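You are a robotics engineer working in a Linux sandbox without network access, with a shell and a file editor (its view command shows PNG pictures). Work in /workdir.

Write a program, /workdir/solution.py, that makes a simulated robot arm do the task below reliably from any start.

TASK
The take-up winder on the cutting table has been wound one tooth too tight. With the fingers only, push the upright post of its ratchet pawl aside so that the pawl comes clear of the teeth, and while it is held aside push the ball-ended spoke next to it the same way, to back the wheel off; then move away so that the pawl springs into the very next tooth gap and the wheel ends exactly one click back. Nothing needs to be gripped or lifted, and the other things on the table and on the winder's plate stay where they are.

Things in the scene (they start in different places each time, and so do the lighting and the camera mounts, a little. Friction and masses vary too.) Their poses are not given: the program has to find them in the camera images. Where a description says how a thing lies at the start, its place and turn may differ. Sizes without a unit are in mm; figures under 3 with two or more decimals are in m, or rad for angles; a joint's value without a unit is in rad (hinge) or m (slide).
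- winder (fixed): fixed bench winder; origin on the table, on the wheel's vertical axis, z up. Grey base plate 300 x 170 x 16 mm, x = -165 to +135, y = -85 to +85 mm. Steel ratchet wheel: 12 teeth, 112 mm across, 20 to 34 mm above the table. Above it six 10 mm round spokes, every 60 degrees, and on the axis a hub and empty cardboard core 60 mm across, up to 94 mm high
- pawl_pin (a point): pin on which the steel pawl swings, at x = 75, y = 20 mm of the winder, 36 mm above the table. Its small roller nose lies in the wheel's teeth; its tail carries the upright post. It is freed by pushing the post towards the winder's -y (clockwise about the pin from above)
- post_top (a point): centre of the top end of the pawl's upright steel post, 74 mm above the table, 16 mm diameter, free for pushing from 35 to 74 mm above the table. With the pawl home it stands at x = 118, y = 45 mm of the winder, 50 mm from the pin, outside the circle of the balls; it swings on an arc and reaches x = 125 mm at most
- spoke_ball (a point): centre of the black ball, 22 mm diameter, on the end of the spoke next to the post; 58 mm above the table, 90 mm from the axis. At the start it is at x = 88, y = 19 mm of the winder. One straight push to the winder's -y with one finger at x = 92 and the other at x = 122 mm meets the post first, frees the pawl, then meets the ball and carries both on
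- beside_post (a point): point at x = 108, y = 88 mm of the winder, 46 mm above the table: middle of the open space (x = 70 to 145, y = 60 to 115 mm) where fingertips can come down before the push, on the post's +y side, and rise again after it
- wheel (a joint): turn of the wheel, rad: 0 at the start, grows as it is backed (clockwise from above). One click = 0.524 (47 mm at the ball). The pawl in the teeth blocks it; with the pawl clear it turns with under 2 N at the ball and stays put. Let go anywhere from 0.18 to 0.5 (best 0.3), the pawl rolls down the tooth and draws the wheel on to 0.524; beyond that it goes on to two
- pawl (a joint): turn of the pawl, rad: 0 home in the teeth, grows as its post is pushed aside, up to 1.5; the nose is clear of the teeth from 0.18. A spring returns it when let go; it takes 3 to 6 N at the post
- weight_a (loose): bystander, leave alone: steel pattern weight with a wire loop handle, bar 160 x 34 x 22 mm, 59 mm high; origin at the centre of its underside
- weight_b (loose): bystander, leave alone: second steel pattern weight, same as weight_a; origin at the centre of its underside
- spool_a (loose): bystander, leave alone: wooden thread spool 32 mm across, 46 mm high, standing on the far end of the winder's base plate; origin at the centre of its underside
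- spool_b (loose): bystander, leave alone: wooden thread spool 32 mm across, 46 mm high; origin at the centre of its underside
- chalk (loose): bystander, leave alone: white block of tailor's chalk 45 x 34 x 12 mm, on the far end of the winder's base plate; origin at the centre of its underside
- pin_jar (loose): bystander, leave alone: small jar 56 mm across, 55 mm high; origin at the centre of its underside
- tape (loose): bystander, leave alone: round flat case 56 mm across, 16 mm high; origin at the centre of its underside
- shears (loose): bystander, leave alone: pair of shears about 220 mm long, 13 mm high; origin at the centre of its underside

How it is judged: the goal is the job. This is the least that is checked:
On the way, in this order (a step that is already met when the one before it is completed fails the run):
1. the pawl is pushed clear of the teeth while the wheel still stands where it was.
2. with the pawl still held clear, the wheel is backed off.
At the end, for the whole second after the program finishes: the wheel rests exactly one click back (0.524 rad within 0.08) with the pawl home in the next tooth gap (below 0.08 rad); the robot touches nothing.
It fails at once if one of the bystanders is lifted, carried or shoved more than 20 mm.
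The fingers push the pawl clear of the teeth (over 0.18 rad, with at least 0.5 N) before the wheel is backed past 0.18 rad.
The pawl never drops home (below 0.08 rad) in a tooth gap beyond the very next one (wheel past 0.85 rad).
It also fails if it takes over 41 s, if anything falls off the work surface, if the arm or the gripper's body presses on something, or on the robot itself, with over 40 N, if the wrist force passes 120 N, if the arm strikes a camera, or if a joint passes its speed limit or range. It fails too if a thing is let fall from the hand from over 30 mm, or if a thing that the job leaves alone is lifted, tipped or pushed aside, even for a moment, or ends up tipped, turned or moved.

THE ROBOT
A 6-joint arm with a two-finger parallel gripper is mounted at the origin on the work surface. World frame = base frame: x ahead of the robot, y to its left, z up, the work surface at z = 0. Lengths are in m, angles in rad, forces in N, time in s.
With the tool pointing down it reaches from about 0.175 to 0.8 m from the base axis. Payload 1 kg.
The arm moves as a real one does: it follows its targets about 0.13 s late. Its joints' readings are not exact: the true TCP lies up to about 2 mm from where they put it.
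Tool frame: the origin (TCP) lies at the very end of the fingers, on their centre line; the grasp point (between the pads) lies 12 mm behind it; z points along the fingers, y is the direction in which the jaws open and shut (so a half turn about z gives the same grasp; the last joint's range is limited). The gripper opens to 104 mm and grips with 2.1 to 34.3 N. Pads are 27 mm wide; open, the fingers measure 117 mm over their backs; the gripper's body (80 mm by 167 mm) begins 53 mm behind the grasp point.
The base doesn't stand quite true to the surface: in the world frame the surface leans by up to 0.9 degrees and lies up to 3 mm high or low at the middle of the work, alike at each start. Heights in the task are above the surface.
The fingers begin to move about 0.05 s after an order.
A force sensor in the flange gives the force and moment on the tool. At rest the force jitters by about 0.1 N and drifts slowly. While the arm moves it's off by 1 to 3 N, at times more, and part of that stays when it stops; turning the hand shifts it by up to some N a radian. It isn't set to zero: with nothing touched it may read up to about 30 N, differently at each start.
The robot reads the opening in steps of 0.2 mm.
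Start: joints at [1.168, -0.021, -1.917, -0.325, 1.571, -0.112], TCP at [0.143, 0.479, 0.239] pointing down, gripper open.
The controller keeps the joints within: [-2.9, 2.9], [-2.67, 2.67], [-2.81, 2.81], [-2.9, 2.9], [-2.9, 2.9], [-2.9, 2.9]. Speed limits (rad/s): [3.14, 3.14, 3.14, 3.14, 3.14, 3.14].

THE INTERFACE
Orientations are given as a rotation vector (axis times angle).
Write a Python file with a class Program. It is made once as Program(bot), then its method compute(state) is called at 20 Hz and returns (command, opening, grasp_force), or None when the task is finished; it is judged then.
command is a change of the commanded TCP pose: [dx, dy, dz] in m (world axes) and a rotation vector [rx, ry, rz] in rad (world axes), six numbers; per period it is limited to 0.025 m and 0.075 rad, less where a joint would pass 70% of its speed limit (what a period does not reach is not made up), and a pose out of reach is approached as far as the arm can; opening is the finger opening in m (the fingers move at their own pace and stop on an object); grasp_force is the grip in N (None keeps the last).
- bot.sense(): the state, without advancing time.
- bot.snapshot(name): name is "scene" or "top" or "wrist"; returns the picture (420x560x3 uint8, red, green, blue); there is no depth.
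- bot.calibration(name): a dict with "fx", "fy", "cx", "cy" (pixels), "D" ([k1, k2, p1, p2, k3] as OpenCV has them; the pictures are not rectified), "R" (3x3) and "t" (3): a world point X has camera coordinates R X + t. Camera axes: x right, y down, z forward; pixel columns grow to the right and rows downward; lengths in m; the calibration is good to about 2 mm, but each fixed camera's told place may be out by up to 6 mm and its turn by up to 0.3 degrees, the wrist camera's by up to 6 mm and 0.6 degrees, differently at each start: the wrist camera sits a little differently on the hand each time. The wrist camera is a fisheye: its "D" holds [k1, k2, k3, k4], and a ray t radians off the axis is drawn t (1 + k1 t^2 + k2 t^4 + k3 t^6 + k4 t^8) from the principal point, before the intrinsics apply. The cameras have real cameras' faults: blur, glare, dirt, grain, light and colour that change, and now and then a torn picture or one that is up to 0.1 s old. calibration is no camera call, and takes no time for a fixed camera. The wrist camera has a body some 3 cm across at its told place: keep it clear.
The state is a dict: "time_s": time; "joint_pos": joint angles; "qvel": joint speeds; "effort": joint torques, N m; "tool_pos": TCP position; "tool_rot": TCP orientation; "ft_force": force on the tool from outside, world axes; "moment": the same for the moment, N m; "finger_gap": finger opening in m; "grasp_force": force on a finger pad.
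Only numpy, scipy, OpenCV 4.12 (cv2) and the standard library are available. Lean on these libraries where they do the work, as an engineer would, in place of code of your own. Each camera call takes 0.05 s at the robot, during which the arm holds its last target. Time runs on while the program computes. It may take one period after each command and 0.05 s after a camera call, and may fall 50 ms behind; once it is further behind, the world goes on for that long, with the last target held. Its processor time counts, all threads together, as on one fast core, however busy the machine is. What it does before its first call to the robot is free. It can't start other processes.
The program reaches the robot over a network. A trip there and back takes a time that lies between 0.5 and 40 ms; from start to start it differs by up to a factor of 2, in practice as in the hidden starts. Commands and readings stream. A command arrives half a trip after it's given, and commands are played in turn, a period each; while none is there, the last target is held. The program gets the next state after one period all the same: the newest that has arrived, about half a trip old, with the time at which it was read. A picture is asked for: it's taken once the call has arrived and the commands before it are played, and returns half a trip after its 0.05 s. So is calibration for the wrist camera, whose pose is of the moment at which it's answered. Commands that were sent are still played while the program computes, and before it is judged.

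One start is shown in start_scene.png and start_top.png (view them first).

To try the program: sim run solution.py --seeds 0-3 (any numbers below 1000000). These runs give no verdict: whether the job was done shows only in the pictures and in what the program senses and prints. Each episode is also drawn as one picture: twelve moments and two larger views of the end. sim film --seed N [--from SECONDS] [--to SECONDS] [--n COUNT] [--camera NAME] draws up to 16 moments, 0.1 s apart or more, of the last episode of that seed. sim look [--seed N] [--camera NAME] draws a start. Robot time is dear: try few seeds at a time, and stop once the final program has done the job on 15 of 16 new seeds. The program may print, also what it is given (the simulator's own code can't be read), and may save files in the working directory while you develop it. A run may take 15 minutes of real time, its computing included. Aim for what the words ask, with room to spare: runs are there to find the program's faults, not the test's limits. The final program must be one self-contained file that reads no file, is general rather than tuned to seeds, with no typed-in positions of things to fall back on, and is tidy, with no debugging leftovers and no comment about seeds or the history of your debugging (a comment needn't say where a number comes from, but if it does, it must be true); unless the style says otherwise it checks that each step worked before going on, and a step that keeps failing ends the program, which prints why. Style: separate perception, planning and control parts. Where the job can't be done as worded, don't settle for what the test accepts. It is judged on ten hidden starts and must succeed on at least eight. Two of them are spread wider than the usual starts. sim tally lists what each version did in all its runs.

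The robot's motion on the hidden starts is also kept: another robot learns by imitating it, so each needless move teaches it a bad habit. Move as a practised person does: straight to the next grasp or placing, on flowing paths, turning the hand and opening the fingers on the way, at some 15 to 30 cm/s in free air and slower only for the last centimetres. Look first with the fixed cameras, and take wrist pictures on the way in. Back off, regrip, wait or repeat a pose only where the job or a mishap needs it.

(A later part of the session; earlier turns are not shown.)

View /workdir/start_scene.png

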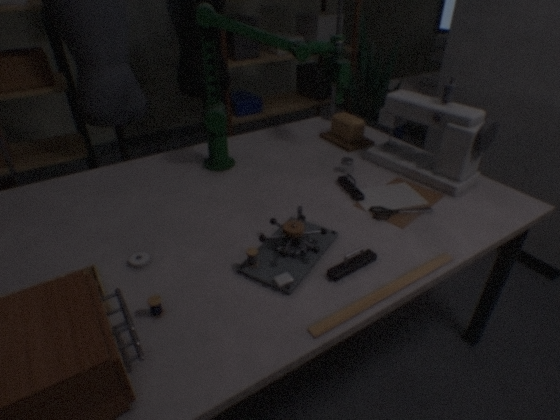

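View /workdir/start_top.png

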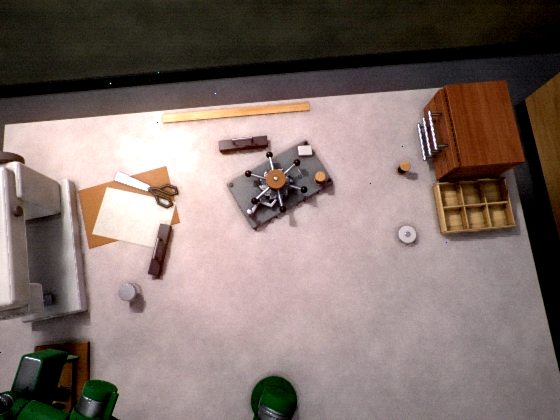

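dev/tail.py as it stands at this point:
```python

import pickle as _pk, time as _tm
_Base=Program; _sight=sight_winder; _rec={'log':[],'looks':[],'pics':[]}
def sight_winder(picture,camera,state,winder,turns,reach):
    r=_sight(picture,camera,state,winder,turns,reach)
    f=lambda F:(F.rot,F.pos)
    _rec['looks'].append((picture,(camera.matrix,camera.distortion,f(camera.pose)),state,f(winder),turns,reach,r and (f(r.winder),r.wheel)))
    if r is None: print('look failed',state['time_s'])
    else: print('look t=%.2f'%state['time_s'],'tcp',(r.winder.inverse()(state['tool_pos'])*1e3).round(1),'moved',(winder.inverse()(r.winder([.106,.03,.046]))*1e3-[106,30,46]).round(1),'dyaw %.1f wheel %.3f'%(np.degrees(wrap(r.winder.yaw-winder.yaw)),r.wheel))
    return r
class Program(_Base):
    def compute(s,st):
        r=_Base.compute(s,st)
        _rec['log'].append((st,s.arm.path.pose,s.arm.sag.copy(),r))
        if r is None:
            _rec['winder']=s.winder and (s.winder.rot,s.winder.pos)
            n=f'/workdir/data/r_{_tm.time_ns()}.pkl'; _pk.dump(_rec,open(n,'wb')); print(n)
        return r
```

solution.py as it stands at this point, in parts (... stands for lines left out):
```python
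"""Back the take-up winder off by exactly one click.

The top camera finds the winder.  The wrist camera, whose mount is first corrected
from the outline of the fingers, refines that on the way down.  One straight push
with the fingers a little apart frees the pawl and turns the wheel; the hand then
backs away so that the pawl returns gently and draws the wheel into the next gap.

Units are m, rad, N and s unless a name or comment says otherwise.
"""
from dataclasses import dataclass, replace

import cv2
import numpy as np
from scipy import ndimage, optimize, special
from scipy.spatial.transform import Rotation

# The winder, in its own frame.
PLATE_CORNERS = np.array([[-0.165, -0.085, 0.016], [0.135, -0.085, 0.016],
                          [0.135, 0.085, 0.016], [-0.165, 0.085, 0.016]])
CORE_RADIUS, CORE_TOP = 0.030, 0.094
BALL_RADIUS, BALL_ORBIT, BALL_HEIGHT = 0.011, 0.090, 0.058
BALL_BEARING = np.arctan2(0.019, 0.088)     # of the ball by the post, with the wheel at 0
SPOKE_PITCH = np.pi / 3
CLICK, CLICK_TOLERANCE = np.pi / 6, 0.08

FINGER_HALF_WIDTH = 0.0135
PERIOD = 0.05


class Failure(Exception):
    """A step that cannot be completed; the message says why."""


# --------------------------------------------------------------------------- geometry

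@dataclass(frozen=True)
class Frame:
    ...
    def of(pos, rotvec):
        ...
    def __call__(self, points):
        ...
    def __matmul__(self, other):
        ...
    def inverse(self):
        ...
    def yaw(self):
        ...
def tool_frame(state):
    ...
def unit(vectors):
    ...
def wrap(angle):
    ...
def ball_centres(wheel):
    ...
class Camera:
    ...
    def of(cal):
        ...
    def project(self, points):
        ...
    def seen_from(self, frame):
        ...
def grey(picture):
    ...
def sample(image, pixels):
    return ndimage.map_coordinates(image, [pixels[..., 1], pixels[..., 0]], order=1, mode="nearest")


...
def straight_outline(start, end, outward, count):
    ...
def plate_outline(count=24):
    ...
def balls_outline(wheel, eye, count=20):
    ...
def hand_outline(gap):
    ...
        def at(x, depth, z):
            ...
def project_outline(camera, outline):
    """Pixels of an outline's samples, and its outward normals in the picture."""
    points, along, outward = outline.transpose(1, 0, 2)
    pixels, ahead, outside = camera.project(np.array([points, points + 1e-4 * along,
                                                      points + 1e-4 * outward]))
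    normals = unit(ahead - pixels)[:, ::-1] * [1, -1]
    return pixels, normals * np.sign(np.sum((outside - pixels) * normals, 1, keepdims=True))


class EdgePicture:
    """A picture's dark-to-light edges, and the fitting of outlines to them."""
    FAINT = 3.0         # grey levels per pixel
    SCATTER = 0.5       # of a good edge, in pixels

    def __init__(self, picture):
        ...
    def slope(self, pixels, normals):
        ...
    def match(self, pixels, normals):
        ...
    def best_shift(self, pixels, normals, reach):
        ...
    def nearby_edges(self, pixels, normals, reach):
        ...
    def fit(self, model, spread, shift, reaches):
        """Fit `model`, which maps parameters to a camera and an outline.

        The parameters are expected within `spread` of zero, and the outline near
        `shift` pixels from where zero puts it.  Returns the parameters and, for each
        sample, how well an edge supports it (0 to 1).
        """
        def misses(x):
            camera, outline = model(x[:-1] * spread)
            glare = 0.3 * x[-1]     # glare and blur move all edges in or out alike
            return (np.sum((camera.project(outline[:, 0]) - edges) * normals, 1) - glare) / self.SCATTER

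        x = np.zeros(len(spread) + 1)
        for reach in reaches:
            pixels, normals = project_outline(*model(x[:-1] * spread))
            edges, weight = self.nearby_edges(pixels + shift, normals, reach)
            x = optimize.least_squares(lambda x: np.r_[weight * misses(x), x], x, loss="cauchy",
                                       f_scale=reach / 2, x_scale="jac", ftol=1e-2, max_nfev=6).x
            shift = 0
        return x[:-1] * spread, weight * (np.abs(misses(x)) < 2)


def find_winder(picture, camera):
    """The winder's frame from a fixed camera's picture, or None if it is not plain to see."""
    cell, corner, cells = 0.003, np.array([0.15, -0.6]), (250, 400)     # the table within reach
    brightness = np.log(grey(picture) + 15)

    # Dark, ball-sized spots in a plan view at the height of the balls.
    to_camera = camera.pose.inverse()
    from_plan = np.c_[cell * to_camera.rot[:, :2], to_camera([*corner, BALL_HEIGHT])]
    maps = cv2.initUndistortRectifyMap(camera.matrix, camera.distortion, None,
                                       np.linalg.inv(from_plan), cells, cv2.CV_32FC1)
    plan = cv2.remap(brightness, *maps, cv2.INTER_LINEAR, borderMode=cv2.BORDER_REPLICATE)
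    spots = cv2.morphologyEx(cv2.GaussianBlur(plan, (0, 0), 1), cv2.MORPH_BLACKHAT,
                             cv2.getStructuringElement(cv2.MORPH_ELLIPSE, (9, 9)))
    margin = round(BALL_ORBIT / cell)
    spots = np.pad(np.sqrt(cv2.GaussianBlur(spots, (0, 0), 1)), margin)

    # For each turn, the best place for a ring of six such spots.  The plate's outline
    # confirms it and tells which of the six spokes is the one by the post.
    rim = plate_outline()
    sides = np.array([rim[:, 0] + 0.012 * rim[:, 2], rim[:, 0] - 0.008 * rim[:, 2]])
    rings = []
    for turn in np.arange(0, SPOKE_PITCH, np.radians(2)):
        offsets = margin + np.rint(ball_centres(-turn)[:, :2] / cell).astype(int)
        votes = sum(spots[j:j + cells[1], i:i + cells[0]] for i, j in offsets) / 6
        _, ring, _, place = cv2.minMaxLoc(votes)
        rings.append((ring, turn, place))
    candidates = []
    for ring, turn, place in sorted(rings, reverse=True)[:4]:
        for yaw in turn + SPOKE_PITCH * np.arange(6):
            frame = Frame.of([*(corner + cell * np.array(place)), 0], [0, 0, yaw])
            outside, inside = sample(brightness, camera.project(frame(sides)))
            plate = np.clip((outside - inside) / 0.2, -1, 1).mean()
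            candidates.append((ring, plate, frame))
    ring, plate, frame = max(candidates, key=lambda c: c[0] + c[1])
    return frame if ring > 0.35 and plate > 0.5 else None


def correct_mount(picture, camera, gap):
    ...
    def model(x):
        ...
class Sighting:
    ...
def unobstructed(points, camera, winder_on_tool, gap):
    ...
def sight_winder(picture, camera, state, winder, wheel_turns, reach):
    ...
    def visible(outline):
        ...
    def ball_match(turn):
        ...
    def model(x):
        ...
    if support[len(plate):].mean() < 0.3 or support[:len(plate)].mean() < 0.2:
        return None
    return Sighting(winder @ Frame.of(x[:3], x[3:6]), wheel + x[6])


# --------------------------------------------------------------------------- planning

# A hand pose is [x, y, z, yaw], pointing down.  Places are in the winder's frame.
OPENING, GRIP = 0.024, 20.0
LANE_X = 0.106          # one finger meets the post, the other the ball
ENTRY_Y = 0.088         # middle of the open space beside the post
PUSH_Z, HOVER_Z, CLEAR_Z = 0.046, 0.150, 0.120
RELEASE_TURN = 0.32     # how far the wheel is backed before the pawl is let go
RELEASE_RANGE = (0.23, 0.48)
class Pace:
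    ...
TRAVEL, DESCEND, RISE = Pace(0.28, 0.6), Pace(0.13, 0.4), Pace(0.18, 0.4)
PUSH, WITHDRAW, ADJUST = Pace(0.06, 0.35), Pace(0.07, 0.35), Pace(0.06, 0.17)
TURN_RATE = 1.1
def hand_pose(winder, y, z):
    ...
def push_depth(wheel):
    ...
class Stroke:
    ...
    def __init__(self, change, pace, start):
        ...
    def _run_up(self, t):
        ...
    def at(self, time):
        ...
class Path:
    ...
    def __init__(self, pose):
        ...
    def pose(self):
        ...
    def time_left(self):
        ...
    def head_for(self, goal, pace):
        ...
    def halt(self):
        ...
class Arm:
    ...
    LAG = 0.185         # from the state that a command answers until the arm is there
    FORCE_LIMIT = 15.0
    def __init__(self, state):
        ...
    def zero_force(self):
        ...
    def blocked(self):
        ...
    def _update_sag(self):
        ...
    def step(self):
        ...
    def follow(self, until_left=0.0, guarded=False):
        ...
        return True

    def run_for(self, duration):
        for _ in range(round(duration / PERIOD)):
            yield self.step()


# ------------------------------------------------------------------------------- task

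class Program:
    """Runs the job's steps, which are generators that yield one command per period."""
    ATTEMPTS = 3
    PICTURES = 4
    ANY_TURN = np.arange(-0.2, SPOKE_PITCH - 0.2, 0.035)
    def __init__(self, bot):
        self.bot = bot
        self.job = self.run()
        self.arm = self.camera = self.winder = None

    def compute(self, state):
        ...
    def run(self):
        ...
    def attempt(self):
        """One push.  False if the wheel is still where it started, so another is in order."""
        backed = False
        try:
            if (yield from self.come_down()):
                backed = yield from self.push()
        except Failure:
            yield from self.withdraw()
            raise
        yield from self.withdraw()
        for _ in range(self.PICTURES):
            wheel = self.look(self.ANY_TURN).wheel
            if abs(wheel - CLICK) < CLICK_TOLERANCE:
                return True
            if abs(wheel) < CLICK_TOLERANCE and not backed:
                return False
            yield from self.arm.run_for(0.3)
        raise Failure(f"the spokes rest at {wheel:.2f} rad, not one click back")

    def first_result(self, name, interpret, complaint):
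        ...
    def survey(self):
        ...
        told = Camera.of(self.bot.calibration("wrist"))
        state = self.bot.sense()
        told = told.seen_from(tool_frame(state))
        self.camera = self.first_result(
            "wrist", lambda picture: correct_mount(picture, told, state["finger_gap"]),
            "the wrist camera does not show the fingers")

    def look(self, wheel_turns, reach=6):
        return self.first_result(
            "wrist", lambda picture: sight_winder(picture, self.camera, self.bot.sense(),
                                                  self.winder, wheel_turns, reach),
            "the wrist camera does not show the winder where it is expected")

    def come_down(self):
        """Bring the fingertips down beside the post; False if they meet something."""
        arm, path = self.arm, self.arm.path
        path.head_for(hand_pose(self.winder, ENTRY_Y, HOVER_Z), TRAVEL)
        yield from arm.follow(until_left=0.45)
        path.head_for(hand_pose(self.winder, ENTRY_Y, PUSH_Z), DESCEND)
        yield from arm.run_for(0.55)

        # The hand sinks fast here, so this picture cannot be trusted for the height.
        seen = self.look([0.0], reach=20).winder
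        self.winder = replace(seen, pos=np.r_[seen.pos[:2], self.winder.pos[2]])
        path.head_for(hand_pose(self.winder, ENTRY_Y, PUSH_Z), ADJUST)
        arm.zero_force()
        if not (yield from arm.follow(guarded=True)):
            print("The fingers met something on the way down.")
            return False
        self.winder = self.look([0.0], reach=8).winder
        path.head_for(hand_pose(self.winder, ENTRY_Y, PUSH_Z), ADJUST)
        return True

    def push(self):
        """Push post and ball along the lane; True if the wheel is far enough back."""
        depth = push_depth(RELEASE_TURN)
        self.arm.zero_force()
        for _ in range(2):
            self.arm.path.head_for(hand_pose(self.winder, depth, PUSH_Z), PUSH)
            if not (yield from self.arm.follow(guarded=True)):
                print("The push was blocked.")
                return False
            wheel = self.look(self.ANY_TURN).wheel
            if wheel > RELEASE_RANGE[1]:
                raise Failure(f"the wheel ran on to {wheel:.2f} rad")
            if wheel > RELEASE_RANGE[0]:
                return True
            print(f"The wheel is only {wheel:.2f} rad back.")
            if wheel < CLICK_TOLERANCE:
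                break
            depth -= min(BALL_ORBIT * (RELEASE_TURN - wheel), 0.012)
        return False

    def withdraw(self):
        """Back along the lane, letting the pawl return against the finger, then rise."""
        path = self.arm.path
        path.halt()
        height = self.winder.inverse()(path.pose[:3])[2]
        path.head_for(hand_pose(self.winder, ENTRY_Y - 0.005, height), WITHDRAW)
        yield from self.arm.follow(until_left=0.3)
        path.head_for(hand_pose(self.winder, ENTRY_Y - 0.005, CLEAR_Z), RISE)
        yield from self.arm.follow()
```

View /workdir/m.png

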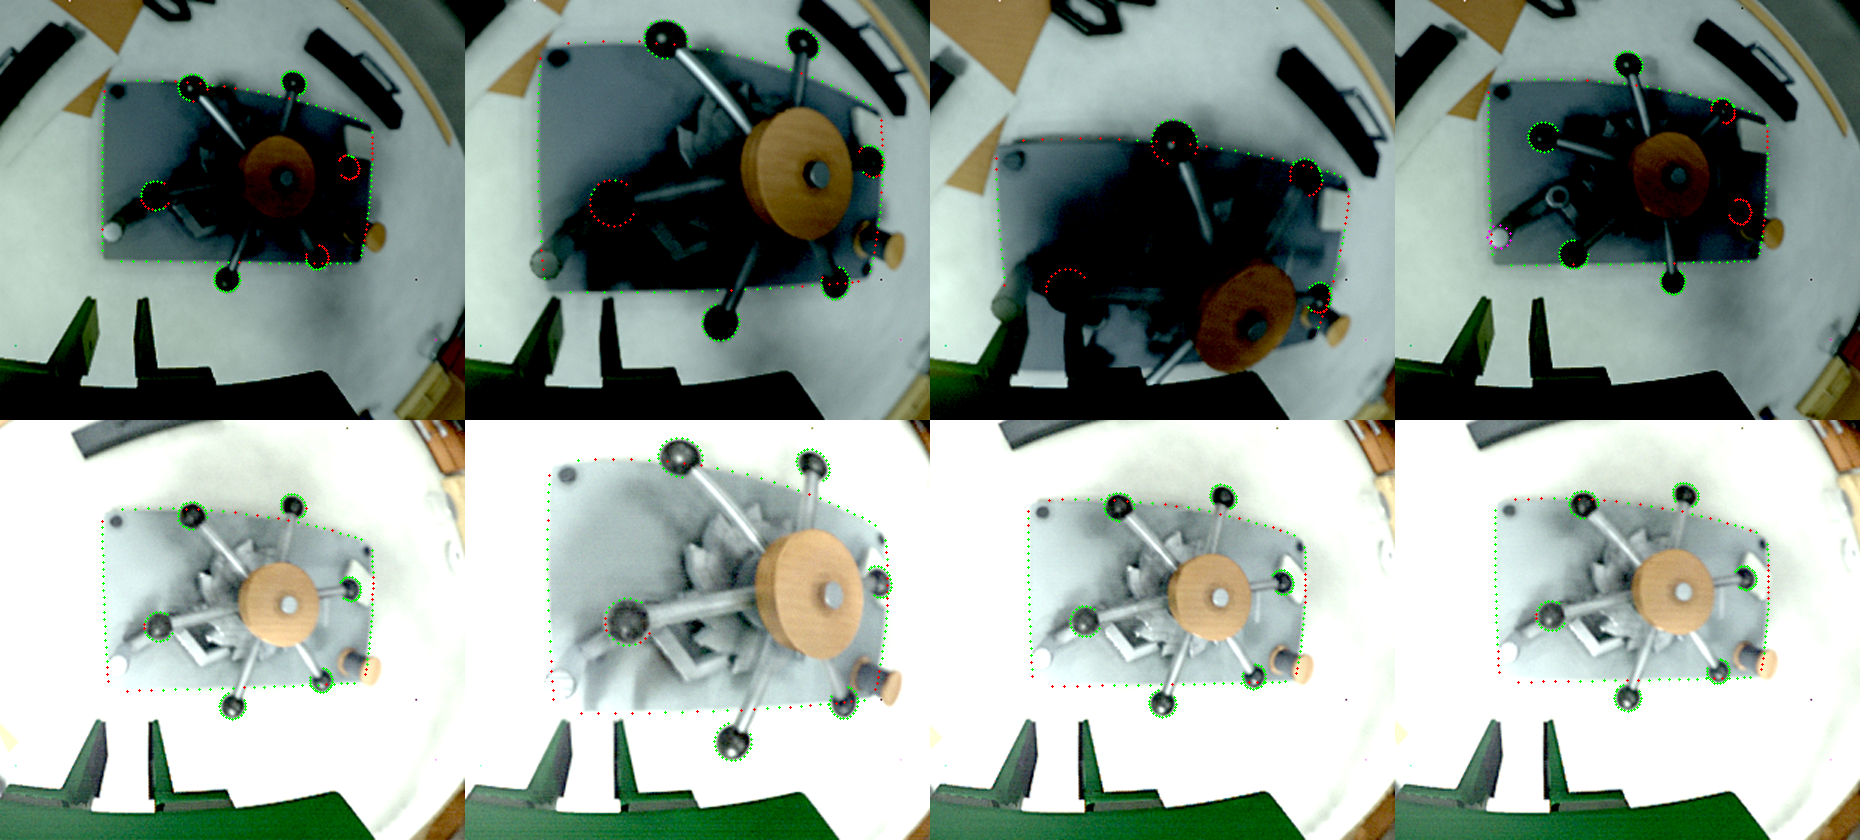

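```bash
cd /workdir; python3 - <<'E'
s=open('solution.py').read()
def rep(a,b):
    global s
    assert s.count(a)==1,a
    s=s.replace(a,b)
rep('''from the outline of the fingers, refines that on the way down.  One straight push
with the fingers a little apart frees the pawl and turns the wheel; the hand then
backs away so that the pawl returns gently and draws the wheel into the next gap.
''','''from the outline of the fingers, refines that on the way down.  In one push, one
finger follows the post along its arc and frees the pawl, and the other then meets
the ball and turns the wheel.  The hand backs out the same way, so that the pawl
returns gently and draws the wheel into the next gap.
''')
rep("from scipy import ndimage, optimize, special","from scipy import interpolate, optimize, special")
rep('''CLICK, CLICK_TOLERANCE = np.pi / 6, 0.08

FINGER_HALF_WIDTH = 0.0135
''','''CLICK, CLICK_TOLERANCE = np.pi / 6, 0.08
PIN_X, PIN_Y = 0.075, 0.020
POST_RADIUS, POST_ORBIT = 0.008, np.hypot(0.043, 0.025)
POST_BEARING = np.arctan2(0.025, 0.043)     # from the pin, with the pawl home

FINGER_HALF_WIDTH, FINGER_THICKNESS = 0.0135, 0.008
''')
rep('''    return ndimage.map_coordinates(image, [pixels[..., 1], pixels[..., 0]], order=1, mode="nearest")
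''','''    return cv2.remap(image, pixels.astype(np.float32), None, cv2.INTER_LINEAR,
                     borderMode=cv2.BORDER_REPLICATE)
''')
# linearised fit
a=s.index("        def misses(x):"); b=s.index("def find_winder")
s=s[:a]+'''        x = np.zeros(len(spread) + 1)       # in units of spread; last, the edges' common bias
        for reach in reaches:
            pixels, normals = project_outline(*model(x[:-1] * spread))
            edges, weight = self.nearby_edges(pixels + shift, normals, reach)

            def misses(x):
                camera, outline = model(x[:-1] * spread)
                miss = np.sum((camera.project(outline[:, 0]) - edges) * normals, axis=1)
                return (miss - self.GLARE * x[-1]) / self.SCATTER

            # The model is all but linear over one round, so its Jacobian is taken once.
            jacobian = np.r_[weight[:, None] * optimize.approx_fprime(x, misses, 1e-3), np.eye(len(x))]
            offset = np.r_[weight * misses(x), x] - jacobian @ x
            x = optimize.least_squares(lambda x: jacobian @ x + offset, x, lambda x: jacobian.copy(),
                                       loss="cauchy", f_scale=reach / 2, ftol=1e-3, max_nfev=15).x
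            shift = 0
        return x[:-1] * spread, weight * (np.abs(misses(x)) < 2)


'''+s[b:]
rep('''    SCATTER = 0.5       # of a good edge, in pixels
''','''    SCATTER = 0.5       # of a good edge, in pixels
    GLARE = 0.3         # pixels by which glare and blur may move all edges in or out
''')
a=s.index("# A hand pose is"); b=s.index("# ------------------------------------------------------------------------------- task")
s=s[:a]+'''# A hand pose is [x, y, z, yaw, opening] in the world, pointing down.  The places below
# are in the winder's frame; the "lane" is the hand's track along the winder's y.
BALL_FINGER_X = 0.090
ENTRY_Y, EXIT_Y = 0.088, 0.083
PUSH_Z, HOVER_Z, CLEAR_Z = 0.047, 0.150, 0.120
RELEASE_TURN = 0.33     # how far the wheel is backed before the pawl is let go
RELEASE_RANGE = (0.23, 0.48)


@dataclass(frozen=True)
class Pace:
    speed: float
    ramp: float         # time taken to reach that speed, and again to stop


TRAVEL, DESCEND, RISE = Pace(0.28, 0.6), Pace(0.13, 0.4), Pace(0.18, 0.4)
PUSH, WITHDRAW, ADJUST = Pace(0.06, 0.35), Pace(0.07, 0.35), Pace(0.06, 0.3)
TURN_RATE = 1.1


def post_finger_x(y):
    """Where the finger on the post belongs when the TCP is at `y`.

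    The finger clings to the post rather than sliding on it, so it follows the post's
    arc and lets the post roll across its edge, passing the middle at mid-swing.
    """
    post_y = y - FINGER_HALF_WIDTH - POST_RADIUS
    bearing = min(np.arcsin(np.clip((post_y - PIN_Y) / POST_ORBIT, -1, 1)), POST_BEARING)
    return PIN_X + POST_ORBIT * np.cos(bearing) - 0.75 * POST_RADIUS * bearing


def push_depth(wheel):
    """The TCP's y at which the finger has carried the ball to this turn of the wheel."""
    return ball_centres(wheel)[0, 1] + BALL_RADIUS + FINGER_HALF_WIDTH


def hand_pose(winder, y, z):
    """The hand in the lane, with its jaws along the winder's x and its camera leading."""
    outer = post_finger_x(y)
    place = winder([(outer + BALL_FINGER_X) / 2, y, z])
    bearing = np.arctan2(place[1], place[0])
    yaw = bearing + wrap(winder.yaw - np.pi / 2 - bearing)
    return np.r_[place, yaw, outer - BALL_FINGER_X - FINGER_THICKNESS]


def lane(winder, start, end_y):
    """Hand poses along the lane at one height, from next to the pose `start` to `end_y`."""
    _, y, z = winder.inverse()(start[:3])
    return [hand_pose(winder, y, z) for y in np.linspace(y, end_y, 13)[1:]]


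class Stroke:
    """A move through evenly spaced poses that speeds up and slows down smoothly."""

    def __init__(self, poses, pace, start):
        self.curve = interpolate.CubicSpline(np.linspace(0, 1, len(poses)), np.subtract(poses, poses[0]))
        self.change, self.ramp, self.start = poses[-1] - poses[0], pace.ramp, start
        self.span = max(np.linalg.norm(self.change[:3]) / pace.speed,
                        abs(self.change[3]) / TURN_RATE, pace.ramp)
        self.end = start + self.span + self.ramp

    def _run_up(self, t):
        inside = np.clip(t, 0, self.ramp)
        return (inside - self.ramp / np.pi * np.sin(np.pi * inside / self.ramp)) / 2 + max(t - self.ramp, 0)

    def at(self, time):
        t = time - self.start
        return self.curve((self._run_up(t) - self._run_up(t - self.span)) / self.span)


class Path:
    """A sum of strokes; where they overlap in time, the corners are rounded."""

    def __init__(self, pose):
        self.origin, self.strokes, self.time = pose, [], 0.0

    def at(self, time):
        return self.origin + sum(stroke.at(time) for stroke in self.strokes)

    @property
    def goal(self):
        return self.origin + sum(stroke.change for stroke in self.strokes)

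    @property
    def time_left(self):
        return max((stroke.end - self.time for stroke in self.strokes), default=0.0)

    def extend(self, pace, *poses):
        """Start a stroke now that leads on from the present goal through `poses`."""
        self.strokes.append(Stroke([self.goal, *poses], pace, self.time))

    def halt(self):
        self.origin, self.strokes = self.at(self.time), []


# ---------------------------------------------------------------------------- control

class Arm:
    """Turns a path into commands, making up for the arm's sag and watching the force."""
    LAG = 0.185         # from the state that a command answers until the arm is there
    FINGER_LEAD = 0.06  # by which the fingers answer sooner than the arm
    GRIP = 20.0
    FORCE_LIMIT = 20.0

    def __init__(self, state):
        tool = tool_frame(state)
        self.state = state
        self.path = Path(np.r_[tool.pos, tool.yaw, state["finger_gap"]])
        self.sent_pos, self.sent_rot = tool.pos, Rotation.from_matrix(tool.rot)
        self.history = [np.r_[state["time_s"], tool.pos]]
        self.sag = np.zeros(3)
        self.firm = np.eye(3)
        self.zero_force()

    def hold_firm(self, direction=None):
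        """Make up for give only along `direction`, or in all directions if it is None."""
        self.firm = np.eye(3) if direction is None else np.outer(direction, direction)

    def zero_force(self):
        self.rest_force = np.array(self.state["ft_force"])

    @property
    def blocked(self):
        return np.linalg.norm(self.state["ft_force"] - self.rest_force) > self.FORCE_LIMIT

    def _update_sag(self):
        times, *axes = np.transpose(self.history)
        when = self.state["time_s"] - self.LAG + np.array([-0.15, 0, 0.15])
        before, due, after = np.transpose([np.interp(when, times, axis) for axis in axes])
        speed = np.maximum(np.abs(due - before), np.abs(after - due)) / 0.15
        gain = 0.2 * special.expit((0.07 - speed) / 0.01)       # at speed, lag hides the sag
        change = self.firm @ (gain * (self.state["tool_pos"] - due - self.sag))
        self.sag = np.clip(self.sag + change, -0.012, 0.012)

    def step(self, periods=1):
        """The next command, which moves on by this many periods of the path."""
        self._update_sag()
        self.path.time += periods * PERIOD
        pose = self.path.at(self.path.time)
        pos, rot = pose[:3] - self.sag, Rotation.from_euler("xz", [np.pi, pose[3]])
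        command = np.r_[pos - self.sent_pos, (rot * self.sent_rot.inv()).as_rotvec()]
        self.sent_pos, self.sent_rot = pos, rot
        self.history = self.history[-20:] + [np.r_[self.state["time_s"], pos]]
        return command, self.path.at(self.path.time - self.FINGER_LEAD)[4], self.GRIP

    def follow(self, until_left=0.0, guarded=False):
        """Run the path until this much of its time is left; False if the force stopped it."""
        while self.path.time_left > until_left:
            if guarded and self.blocked:
                self.path.halt()
                return False
            yield self.step()
        return True

    def run_for(self, duration):
        for _ in range(round(duration / PERIOD)):
            yield self.step()


'''+s[b:]
a=s.index("    def look(self")
s=s[:a]+'''    def look(self, wheel_turns, reach=6):
        for _ in range(self.PICTURES):
            state = self.bot.sense()        # a picture is taken as the call begins
            sighting = sight_winder(self.bot.snapshot("wrist"), self.camera, state,
                                    self.winder, wheel_turns, reach)
            if sighting:
                return sighting
        raise Failure("the wrist camera does not show the winder where it is expected")

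    def wheel_turn(self):
        return self.look(self.ANY_TURN).wheel - self.wheel_zero

    def come_down(self):
        """Bring the fingertips down beside the post; False if they meet something."""
        arm, path = self.arm, self.arm.path
        path.extend(TRAVEL, hand_pose(self.winder, ENTRY_Y, HOVER_Z))
        yield from arm.follow(until_left=0.45)
        path.extend(DESCEND, hand_pose(self.winder, ENTRY_Y, PUSH_Z))
        yield from arm.run_for(0.5)
        yield arm.step(periods=2)           # keeps the hand moving through the camera call

        # The hand sinks fast here, so this picture cannot be trusted for the height.
        seen = self.look([0.0], reach=20).winder
        self.winder = replace(seen, pos=np.r_[seen.pos[:2], self.winder.pos[2]])
        path.extend(ADJUST, hand_pose(self.winder, ENTRY_Y, PUSH_Z))
        arm.zero_force()
        if not (yield from arm.follow(until_left=PERIOD, guarded=True)):
            print("The fingers met something on the way down.")
            return False

        sighting = self.look([0.0], reach=8)
        self.winder = sighting.winder
        if self.wheel_zero is None:
            self.wheel_zero = sighting.wheel
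        path.extend(ADJUST, hand_pose(self.winder, ENTRY_Y, PUSH_Z))
        return True

    def push(self):
        """Push post and ball along the lane; True if the wheel is far enough back."""
        arm, path = self.arm, self.arm.path
        arm.zero_force()
        arm.hold_firm(self.winder.rot[:, 1])
        depth = push_depth(RELEASE_TURN)
        for _ in range(2):
            path.extend(PUSH, *lane(self.winder, path.goal, depth))
            if not (yield from arm.follow(guarded=True)):
                print("The push was blocked.")
                return False
            wheel = self.wheel_turn()
            if wheel > RELEASE_RANGE[1]:
                raise Failure(f"the wheel ran on to {wheel:.2f} rad")
            if wheel > RELEASE_RANGE[0]:
                return True
            print(f"The wheel is only {wheel:.2f} rad back.")
            if wheel < CLICK_TOLERANCE:
                break
            depth -= min(BALL_ORBIT * (RELEASE_TURN - wheel), 0.012)
        return False

    def withdraw(self):
        """Back along the lane, letting the pawl return against the finger, then rise."""
        arm, path = self.arm, self.arm.path
        path.halt()
        path.extend(WITHDRAW, *lane(self.winder, path.goal, EXIT_Y))
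        yield from arm.follow(until_left=0.3)
        arm.hold_firm()
        path.extend(RISE, hand_pose(self.winder, EXIT_Y, CLEAR_Z))
        yield from arm.follow()
'''
rep("            wheel = self.look(self.ANY_TURN).wheel\n","            wheel = self.wheel_turn()\n")
rep("self.arm = self.camera = self.winder = None","self.arm = self.camera = self.winder = self.wheel_zero = None")
rep("self.look(self.ANY_TURN).wheel - self.wheel_zero","self.look(self.ANY_TURN).wheel - (self.wheel_zero or 0.0)")
open('solution.py','w').write(s)
E
sed -i 's/s.arm.path.pose/s.arm.path.at(s.arm.path.time)/' dev/tail.py
sed -i 's/for st,p,sag,r in d\[.log.\]:/for st,p,sag,r in [l for l in d["log"] if l[0]["time_s"]>d["looks"][0][2]["time_s"]-.4][::int(sys.argv[2])]:/' dev/show.py
OPENBLAS_NUM_THREADS=1 python3 dev/off.py | tail -24
python3 -c "
import solution as S
for y in range(88,5,-6): print(y,round(S.post_finger_x(y/1e3)*1e3,1))"
```

```text
130 True [ 0.49 -0.22] [1.36 1.14 0.97 0.43] 0.029 | True [-4.69 -2.17 -1.33  0.22 -0.07  0.25] 0.96 0.019
131 True [ 0.56 -0.14] [0.77 1.15 0.93 0.52] 0.028 | True [ 2.35  2.34  0.   -0.07  0.06  0.25] 1.0 0.019
132 True [ 0.6  -0.12] [1.92 1.19 0.96 0.44] 0.027 | True [-2.18  0.34  2.63  0.22  0.06  0.  ] 1.0 0.018
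133 True [ 0.51 -0.17] [1.33 1.13 0.95 0.49] 0.028 | True [ 0.11  2.61  3.74 -0.13  0.03 -0.24] 0.93 0.017
134 True [ 0.62 -0.08] [1.85 1.14 0.88 0.55] 0.032 | True [ 3.98  3.45 -1.02  0.04  0.02 -0.44] 1.0 0.019
135 True [ 0.62 -0.15] [2.06 1.04 0.94 0.47] 0.033 | True [ 2.01  0.95 -5.    0.38  0.08  0.2 ] 1.0 0.028
136 True [ 0.54 -0.12] [1.57 1.15 0.91 0.41] 0.082 | True [ 4.69  2.33 -1.18  0.06  0.14  0.04] 1.0 0.026
137 True [ 0.65 -0.26] [1.5  1.18 0.92 0.48] 0.036 | True [-1.71  5.1   1.69 -0.05 -0.07 -0.17] 1.0 0.024
138 True [0.63 0.01] [2.02 1.19 0.91 0.42] 0.035 | True [ 6.09  2.25  1.92  0.11  0.39 -0.17] 1.0 0.024
139 True [0.61 0.04] [1.26 1.1  0.97 0.35] 0.042 | True [ 2.24 -3.52  1.7   0.03 -0.26 -0.29] 1.0 0.024
top [500.39 179.    46.  ] 122.0
[504.   173.46  46.22] 120.34 [ 0.04 -0.47] -0.011 0.86 0.62 [4. 2.] 0.035
[504.04 173.5   46.03] 120.3 [-0.02 -0.47] -0.012 0.85 0.62 [0. 0.] 0.045
[503.77 173.42  46.73] 120.37 [-0.03 -0.49] -0.014 0.79 0.65 [6. 2.] 0.055
[503.72 173.44  46.7 ] 120.37 [-0.08 -0.5 ] -0.014 0.79 0.64 [0. 0.] 0.068
[504.14 173.38  46.89] 120.26 [ 0.26 -0.34] -0.014 0.71 0.8 [6. 4.] 0.035
[504.13 173.45  46.86] 120.22 [ 0.17 -0.37] -0.015 0.75 0.79 [0. 0.] 0.043
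top [597.02  64.8   46.  ] 59.99999999999999
[589.96  66.52  46.8 ] 60.09 [-0.46 -0.06] -0.016 0.64 0.97 [2. 4.] 0.146
[590.1   66.48  46.87] 60.01 [-0.54 -0.05] -0.017 0.64 0.97 [0. 0.] 0.06
[588.92  67.27  46.25] 60.48 [-0.28 -0.02] -0.01 0.7 0.97 [0. 6.] 0.053
[589.03  67.31  46.25] 60.46 [-0.28  0.02] -0.01 0.7 0.97 [0. 0.] 0.076
[588.62  67.41  46.37] 60.6 [-0.2  -0.07] -0.008 0.68 0.93 [2. 6.] 0.047
[588.71  67.4   46.4 ] 60.57 [-0.19 -0.11] -0.008 0.68 0.93 [0. 0.] 0.069
88 114.8
82 114.8
76 114.8
70 114.8
64 116.5
58 119.9
52 122.3
46 124.0
40 124.9
34 125.1
28 124.5
22 123.2
16 120.9
10 117.6
```

```bash
cd /workdir; cat solution.py dev/tail.py > dev/logged.py; sim run dev/logged.py --seeds 0-1; OPENBLAS_NUM_THREADS=1 python3 dev/show.py 2 2
```

View /workdir/m.png

```text
seed 0: ran (8.67 s, 0.11 s of it while the program computed)
  peaks (forces smoothed over 0.04 s; joint_speed as a share of its limit): {'wrist_N': 6.12, 'joint_speed': 0.2}
  printed:
    look t=3.00 tcp [106.1  77.8 121.6] moved [-1.8  8.1  2.6] dyaw 0.6 wheel -0.012
    look t=3.67 tcp [102.2  88.2  49.7] moved [ 0.3 -0.7  0.5] dyaw -0.4 wheel -0.019
    look t=5.33 tcp [106.8  14.1  48.3] moved [ 0.3  1.3 -2.2] dyaw 0.5 wheel 0.329
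    look t=7.30 tcp [103.9  82.8 118.2] moved [-0.   0.7 -0.6] dyaw 0.5 wheel 0.496
    Done: the wheel is one click back.
    /workdir/data/r_1799219613237167006.pkl
seed 1: ran (8.35 s, 0.12 s of it while the program computed)
  peaks (forces smoothed over 0.04 s; joint_speed as a share of its limit): {'wrist_N': 8.37, 'joint_speed': 0.2}
  printed:
    look t=2.67 tcp [106.6  85.8 122.1] moved [-6.5  0.1  1.9] dyaw -1.7 wheel -0.013
    look t=3.33 tcp [103.3  88.7  49.8] moved [ 0.2 -0.6  0.5] dyaw -0.1 wheel -0.016
    look t=5.00 tcp [105.8  16.6  48. ] moved [ 1.  -1.6 -3. ] dyaw -1.1 wheel 0.302
    look t=6.97 tcp [104.1  82.5 117.8] moved [-0.1 -0.  -0.9] dyaw 0.0 wheel 0.490
    Done: the wheel is one click back.
    /workdir/data/r_1799219614754873309.pkl
seed 0 drawn, picture: /workdir/pics/film_8_0.png
seed 1 drawn, picture: /workdir/pics/film_8_1.png
2 run
data/r_1799219613237167006.pkl
2.65 [109.  104.5 153. ] [104.8  83.1 141.3] [0.6 0.6 3.2] [ 0.8 -0.4  0.5] v 0 21.1
2.75 [105.4  90.3 147.9] [104.1  80.5 129.9] [0.6 0.6 3.2] [ 1.  -0.1 -0.2] v 155 18.6
2.85 [104.4  82.7 139.7] [104.1  80.3 117. ] [0.6 0.6 3.2] [-0.5 -0.8  1.1] v 112 17.5
2.95 [105.1  79.  129.6] [104.1  80.4  97.5] [1.1 0.7 3.2] [ 0.5 -0.6  1.3] v 107 16.9
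3.12 [105.1  79.1 105.9] [104.   80.7  84.5] [1.6 0.7 3.2] [ 0.1 -0.3 -0.9] v 142 16.9
3.22 [105.5  79.1  96.2] [103.7  82.1  71.5] [2.2 0.9 3.2] [-0.6 -0.4  1.4] v 97 16.9
3.32 [105.6  80.4  84.3] [102.9  84.6  59.3] [2.5 1.2 3.2] [-0.7 -1.3  0.4] v 120 16.9
3.42 [105.3  82.8  71.5] [102.2  87.1  50.7] [2.6 1.6 3.2] [-0.4  0.5  0.9] v 130 16.9
3.52 [104.2  85.5  60. ] [101.8  88.4  47. ] [2.6 2.1 3.2] [ 0.6 -0.1 -0.3] v 118 16.9
3.62 [102.7  87.5  52.1] [101.7  88.7  46.5] [2.7 2.2 3.3] [-0.2  0.1 -0.5] v 84 16.9
3.78 [101.8  88.8  47.5] [101.7  88.2  46.5] [2.6 2.2 3.3] [-0.2 -0.2  0.4] v 29 16.9
3.88 [101.8  88.9  47.1] [101.8  85.8  46.6] [2.5 2.3 3.3] [ 0.1 -0.3  0.5] v 4 16.9
3.98 [101.6  88.9  46.3] [102.1  80.8  46.7] [2.3 2.4 3.3] [0.  0.4 0.6] v 9 16.9
4.08 [101.4  85.9  46. ] [102.3  74.6  46.9] [2.1 2.5 3.3] [-0.2 -0.   0.4] v 30 16.7
4.18 [101.5  80.2  46.5] [102.5  68.5  47. ] [2.1 2.5 3.3] [-0.4 -0.3  0.2] v 57 16.9
4.28 [101.6  73.8  46.8] [103.7  62.5  47. ] [2.1 2.5 3.3] [0.1 0.1 0.1] v 64 16.7
4.38 [101.8  67.4  47. ] [105.3  56.5  47. ] [2.2 2.5 3.3] [-0.1  1.   0.1] v 65 17.3
4.48 [103.9  62.6  46.8] [106.4  50.5  47. ] [1.9 2.6 3.3] [-0.3  4.5  2.8] v 52 19.6
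4.58 [105.7  56.9  46.8] [107.1  44.5  47. ] [1.7 2.7 3.3] [-0.1  4.3  2.5] v 60 22.6
4.68 [107.1  50.8  46.8] [107.5  38.5  47. ] [1.4 2.9 3.3] [-0.4  4.8  2.8] v 63 24.7
4.78 [107.8  44.7  46.5] [107.5  32.5  47. ] [1.2 3.  3.3] [0.3 5.  1.2] v 61 26.2
4.88 [108.4  38.6  46.4] [107.1  26.5  47. ] [1.  3.1 3.3] [1.7 5.2 1.7] v 61 27.0
4.98 [108.6  32.5  46.3] [106.4  20.7  47. ] [0.8 3.2 3.3] [2.5 5.1 1.5] v 61 27.0
5.08 [108.5  26.5  46.3] [105.5  16.2  47. ] [0.6 3.3 3.3] [2.7 5.5 0.7] v 61 26.2
5.18 [108.   20.9  46.3] [105.   14.2  47. ] [0.4 3.5 3.3] [2.5 5.  0.4] v 56 24.7
5.28 [107.5  16.8  46.3] [105.  14.  47.] [0.2 3.6 3.3] [3.6 4.4 0.1] v 42 23.2
5.45 [106.9  14.   46.2] [105.1  14.4  47. ] [0.1 3.6 3.3] [3.2 5.1 0.8] v 17 22.0
5.55 [106.8  13.7  46.2] [105.7  17.2  47. ] [0.2 3.6 3.3] [3.1 4.8 0.9] v 3 22.0
5.65 [106.7  13.7  46.2] [106.7  22.8  47. ] [0.4 3.5 3.3] [2.4 5.4 1.7] v 2 22.4
5.75 [107.   15.9  46.2] [107.4  29.7  47. ] [0.9 3.2 3.3] [2.5 3.8 1.8] v 22 23.6
5.85 [107.8  21.4  46.2] [107.5  36.7  47. ] [1.4 2.9 3.3] [3.1 3.5 1.1] v 56 25.5
5.95 [108.5  28.4  46.3] [107.2  43.7  47. ] [1.8 2.7 3.3] [3.5 3.  1.7] v 70 26.6
6.05 [108.5  35.8  46.3] [106.4  50.7  47. ] [2.1 2.5 3.3] [2.9 4.  1.7] v 74 27.0
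6.15 [108.   43.2  46.4] [105.1  57.7  47. ] [2.3 2.4 3.3] [2.8 4.2 2. ] v 74 26.2
6.25 [106.7  50.5  46.3] [102.9  64.7  47. ] [2.5 2.3 3.3] [1.8 4.6 1.8] v 74 24.7
6.35 [104.9  58.   46.4] [102.4  71.7  47. ] [2.6 2.2 3.3] [2.  4.6 2.4] v 77 21.9
6.45 [101.7  63.9  46.6] [102.4  78.   47.1] [2.8 1.8 3.2] [0.8 0.2 0.1] v 67 18.2
6.55 [97.6 67.7 47.2] [102.4  81.9  49.9] [3.1 0.  3.3] [-2.8 -1.3  0.2] v 56 17.1
6.65 [99.7 75.9 47.8] [102.4  83.   58.9] [ 3.4 -0.9  3.4] [-0.  -0.7 -0.1] v 85 16.9
6.75 [102.8  82.2  52. ] [102.4  83.   74.1] [ 3.4 -0.7  3.5] [-0.1 -0.3  0.2] v 82 16.9
6.85 [103.5  85.1  61.4] [102.4  83.   91.9] [ 3.1 -0.   3.5] [ 0.3 -1.   0.7] v 98 16.9
6.95 [103.7  86.4  75.4] [102.4  83.  107.4] [2.4 0.7 3.5] [-0.1  0.4  0.6] v 141 16.9
7.05 [103.8  85.6  92.3] [102.4  83.  116.8] [2.  1.3 3.5] [-0.5 -0.4  1. ] v 169 16.9
7.15 [104.1  84.9 106.6] [102.4  83.  119.8] [1.8 1.9 3.5] [ 0.7 -0.1  1.5] v 144 16.9
7.25 [103.8  84.2 115.3] [102.4  83.  120. ] [1.8 2.4 3.5] [ 0.2  0.2 -0.2] v 87 16.9
  sup 0.71 1.00 wheel -0.012 t 0.067
  sup 0.63 0.94 wheel -0.019 t 0.100
  sup 0.48 0.91 wheel 0.329 t 0.048
  sup 0.70 1.00 wheel 0.496 t 0.053
data/r_1799219614754873309.pkl
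2.32 [129.  94. 152.] [109.6  89.1 140.8] [0.7 0.6 3.3] [-0.5 -1.7  1.2] v 0 21.5
2.42 [115.7  90.8 147. ] [107.4  88.6 129.4] [0.7 0.6 3.2] [-1.2 -0.2  1.4] v 146 18.8
2.52 [109.2  87.9 139.6] [107.3  88.5 116.5] [0.8 0.7 3.2] [-0.2 -0.4  1.7] v 103 17.5
2.62 [106.6  86.5 129.2] [107.2  88.5  97. ] [1.5 0.9 3.2] [-0.5 -1.1  1.9] v 108 16.9
2.78 [107.   87.2 105.4] [107.   88.5  84. ] [2.  1.  3.2] [ 0.4 -0.5  1. ] v 143 16.9
2.88 [106.9  86.9  95.7] [106.1  88.5  71.1] [2.4 1.1 3.2] [ 0.2 -0.2  1.2] v 97 16.9
2.98 [108.1  86.8  83.8] [104.6  88.6  59. ] [2.7 1.6 3.2] [-0.1  0.1  0.5] v 120 16.9
3.08 [107.2  87.4  71.2] [103.1  88.6  50.6] [2.7 2.1 3.2] [-0.4 -0.1 -0. ] v 127 16.9
3.18 [105.9  87.9  59.9] [102.2  88.6  46.9] [2.6 2.5 3.3] [-0.3 -0.4  0.4] v 114 16.9
3.28 [104.1  88.5  52.2] [102.1  88.6  46.4] [2.5 2.8 3.3] [-0.2 -0.8  0.2] v 80 16.9
3.45 [101.9  89.   47.6] [102.1  88.2  46.5] [2.4 2.8 3.3] [ 0.2 -0.4  0.9] v 31 16.9
3.55 [101.4  89.   47. ] [102.1  85.7  46.6] [2.3 2.7 3.3] [ 0.  -0.9  0.6] v 7 16.9
3.65 [101.6  89.   46.1] [102.3  80.7  46.7] [2.  2.5 3.3] [ 0.  -0.2  0. ] v 10 16.9
3.75 [100.6  86.2  46.1] [102.3  74.6  46.9] [1.7 2.4 3.3] [-0.5 -1.   0.3] v 30 16.7
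3.85 [100.5  80.7  46.5] [102.5  68.5  47. ] [1.5 2.3 3.3] [-0.1 -0.5  0.1] v 55 16.9
3.95 [101.4  74.1  46.9] [103.7  62.5  47. ] [1.4 2.2 3.3] [-0.2  0.6 -0.6] v 67 16.7
4.05 [102.   67.7  47. ] [105.3  56.5  47. ] [1.4 2.2 3.3] [ 0.2 -0.4  0.5] v 64 17.3
4.15 [104.1  62.3  46.6] [106.4  50.5  47. ] [1.2 2.1 3.3] [1.8 6.  6.1] v 57 19.6
4.25 [105.9  56.2  46.6] [107.1  44.5  47. ] [1.1 2.  3.3] [1.7 6.  5. ] v 64 22.6
4.35 [107.3  50.   46.6] [107.5  38.5  47. ] [1.  2.  3.3] [2.4 5.3 5.4] v 63 24.7
4.45 [107.3  44.8  45.8] [107.5  32.5  47. ] [0.8 1.8 3.3] [0.5 6.4 3.9] v 53 26.2
4.55 [107.9  38.6  45.7] [107.1  26.5  47. ] [0.6 1.7 3.3] [1.6 4.6 3.8] v 62 27.0
4.65 [108.1  32.4  45.6] [106.4  20.7  47. ] [0.4 1.6 3.3] [1.2 5.2 3.7] v 62 27.0
4.75 [107.9  26.2  45.6] [105.5  16.2  47. ] [0.3 1.6 3.3] [2.3 4.7 3.7] v 63 26.2
4.85 [107.4  20.4  45.6] [105.   14.2  47. ] [0.2 1.5 3.3] [2.3 4.5 3.5] v 57 24.7
4.95 [106.8  16.3  45.6] [105.  14.  47.] [0.1 1.5 3.3] [2.1 5.3 2.9] v 41 23.2
5.12 [106.3  13.8  45.6] [105.1  14.4  47. ] [0.1 1.5 3.3] [2.2 4.9 3.4] v 15 22.0
5.22 [106.2  13.6  45.6] [105.7  17.2  47. ] [0.3 1.5 3.3] [2.3 4.9 3.3] v 2 22.0
5.33 [106.2  13.8  45.6] [106.7  22.8  47. ] [0.5 1.6 3.3] [1.8 4.8 3.8] v 2 22.2
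5.42 [106.7  16.7  45.6] [107.4  29.7  47. ] [0.7 1.8 3.3] [1.  4.4 2.9] v 30 23.6
5.53 [107.6  22.5  45.7] [107.5  36.7  47. ] [1.  2.  3.3] [1.1 3.4 2.8] v 58 25.5
5.62 [108.   29.7  45.7] [107.2  43.7  47. ] [1.2 2.1 3.3] [2.4 3.9 1.6] v 72 26.6
5.72 [107.9  37.2  45.7] [106.4  50.7  47. ] [1.3 2.1 3.3] [2.6 3.5 0.3] v 75 27.0
5.83 [107.   44.7  45.8] [105.1  57.7  47. ] [1.3 2.2 3.3] [1.9 4.2 0.7] v 75 26.2
5.92 [105.8  51.9  45.8] [102.9  64.7  47. ] [1.3 2.1 3.3] [ 2.6  4.2 -0.3] v 74 24.7
6.03 [103.9  59.1  45.8] [102.4  71.7  47. ] [1.2 2.1 3.3] [ 1.5  4.1 -0.5] v 74 21.9
6.12 [100.8  64.5  47.4] [102.4  78.   47.1] [1.5 1.9 3.4] [-0.1 -0.8  0.5] v 65 18.2
6.22 [99.5 69.8 49.2] [102.4  81.9  49.9] [2.6 1.6 4.2] [ 0.6 -0.9  0.8] v 57 17.1
6.33 [98.8 77.2 48.9] [102.4  83.   58.9] [3.3 1.  4.5] [-0.9  0.3 -0.1] v 75 16.9
6.42 [101.2  81.3  52. ] [102.4  83.   74.1] [3.6 0.9 4.6] [-0.1 -1.2  0.3] v 57 16.9
6.53 [102.7  83.3  61. ] [102.4  83.   91.9] [3.4 1.  4.6] [-0.9 -0.5  0.3] v 93 16.9
6.62 [104.   84.4  74.8] [102.4  83.  107.4] [2.8 1.1 4.6] [-0.4 -0.7 -0.1] v 139 16.9
6.72 [104.2  83.8  91.5] [102.4  83.  116.8] [2.4 1.5 4.6] [-1.2  0.5  1.1] v 168 16.9
6.83 [104.4  83.1 105.8] [102.4  83.  119.8] [2.1 1.9 4.6] [ 0.1 -0.1 -0.1] v 143 16.9
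6.92 [104.1  82.9 114.4] [102.4  83.  120. ] [1.9 2.3 4.6] [ 0.3 -0.1  0.6] v 86 16.9
  sup 0.79 0.66 wheel -0.013 t 0.039
  sup 0.70 0.80 wheel -0.016 t 0.033
  sup 0.49 0.53 wheel 0.302 t 0.052
  sup 0.82 0.72 wheel 0.490 t 0.055
```

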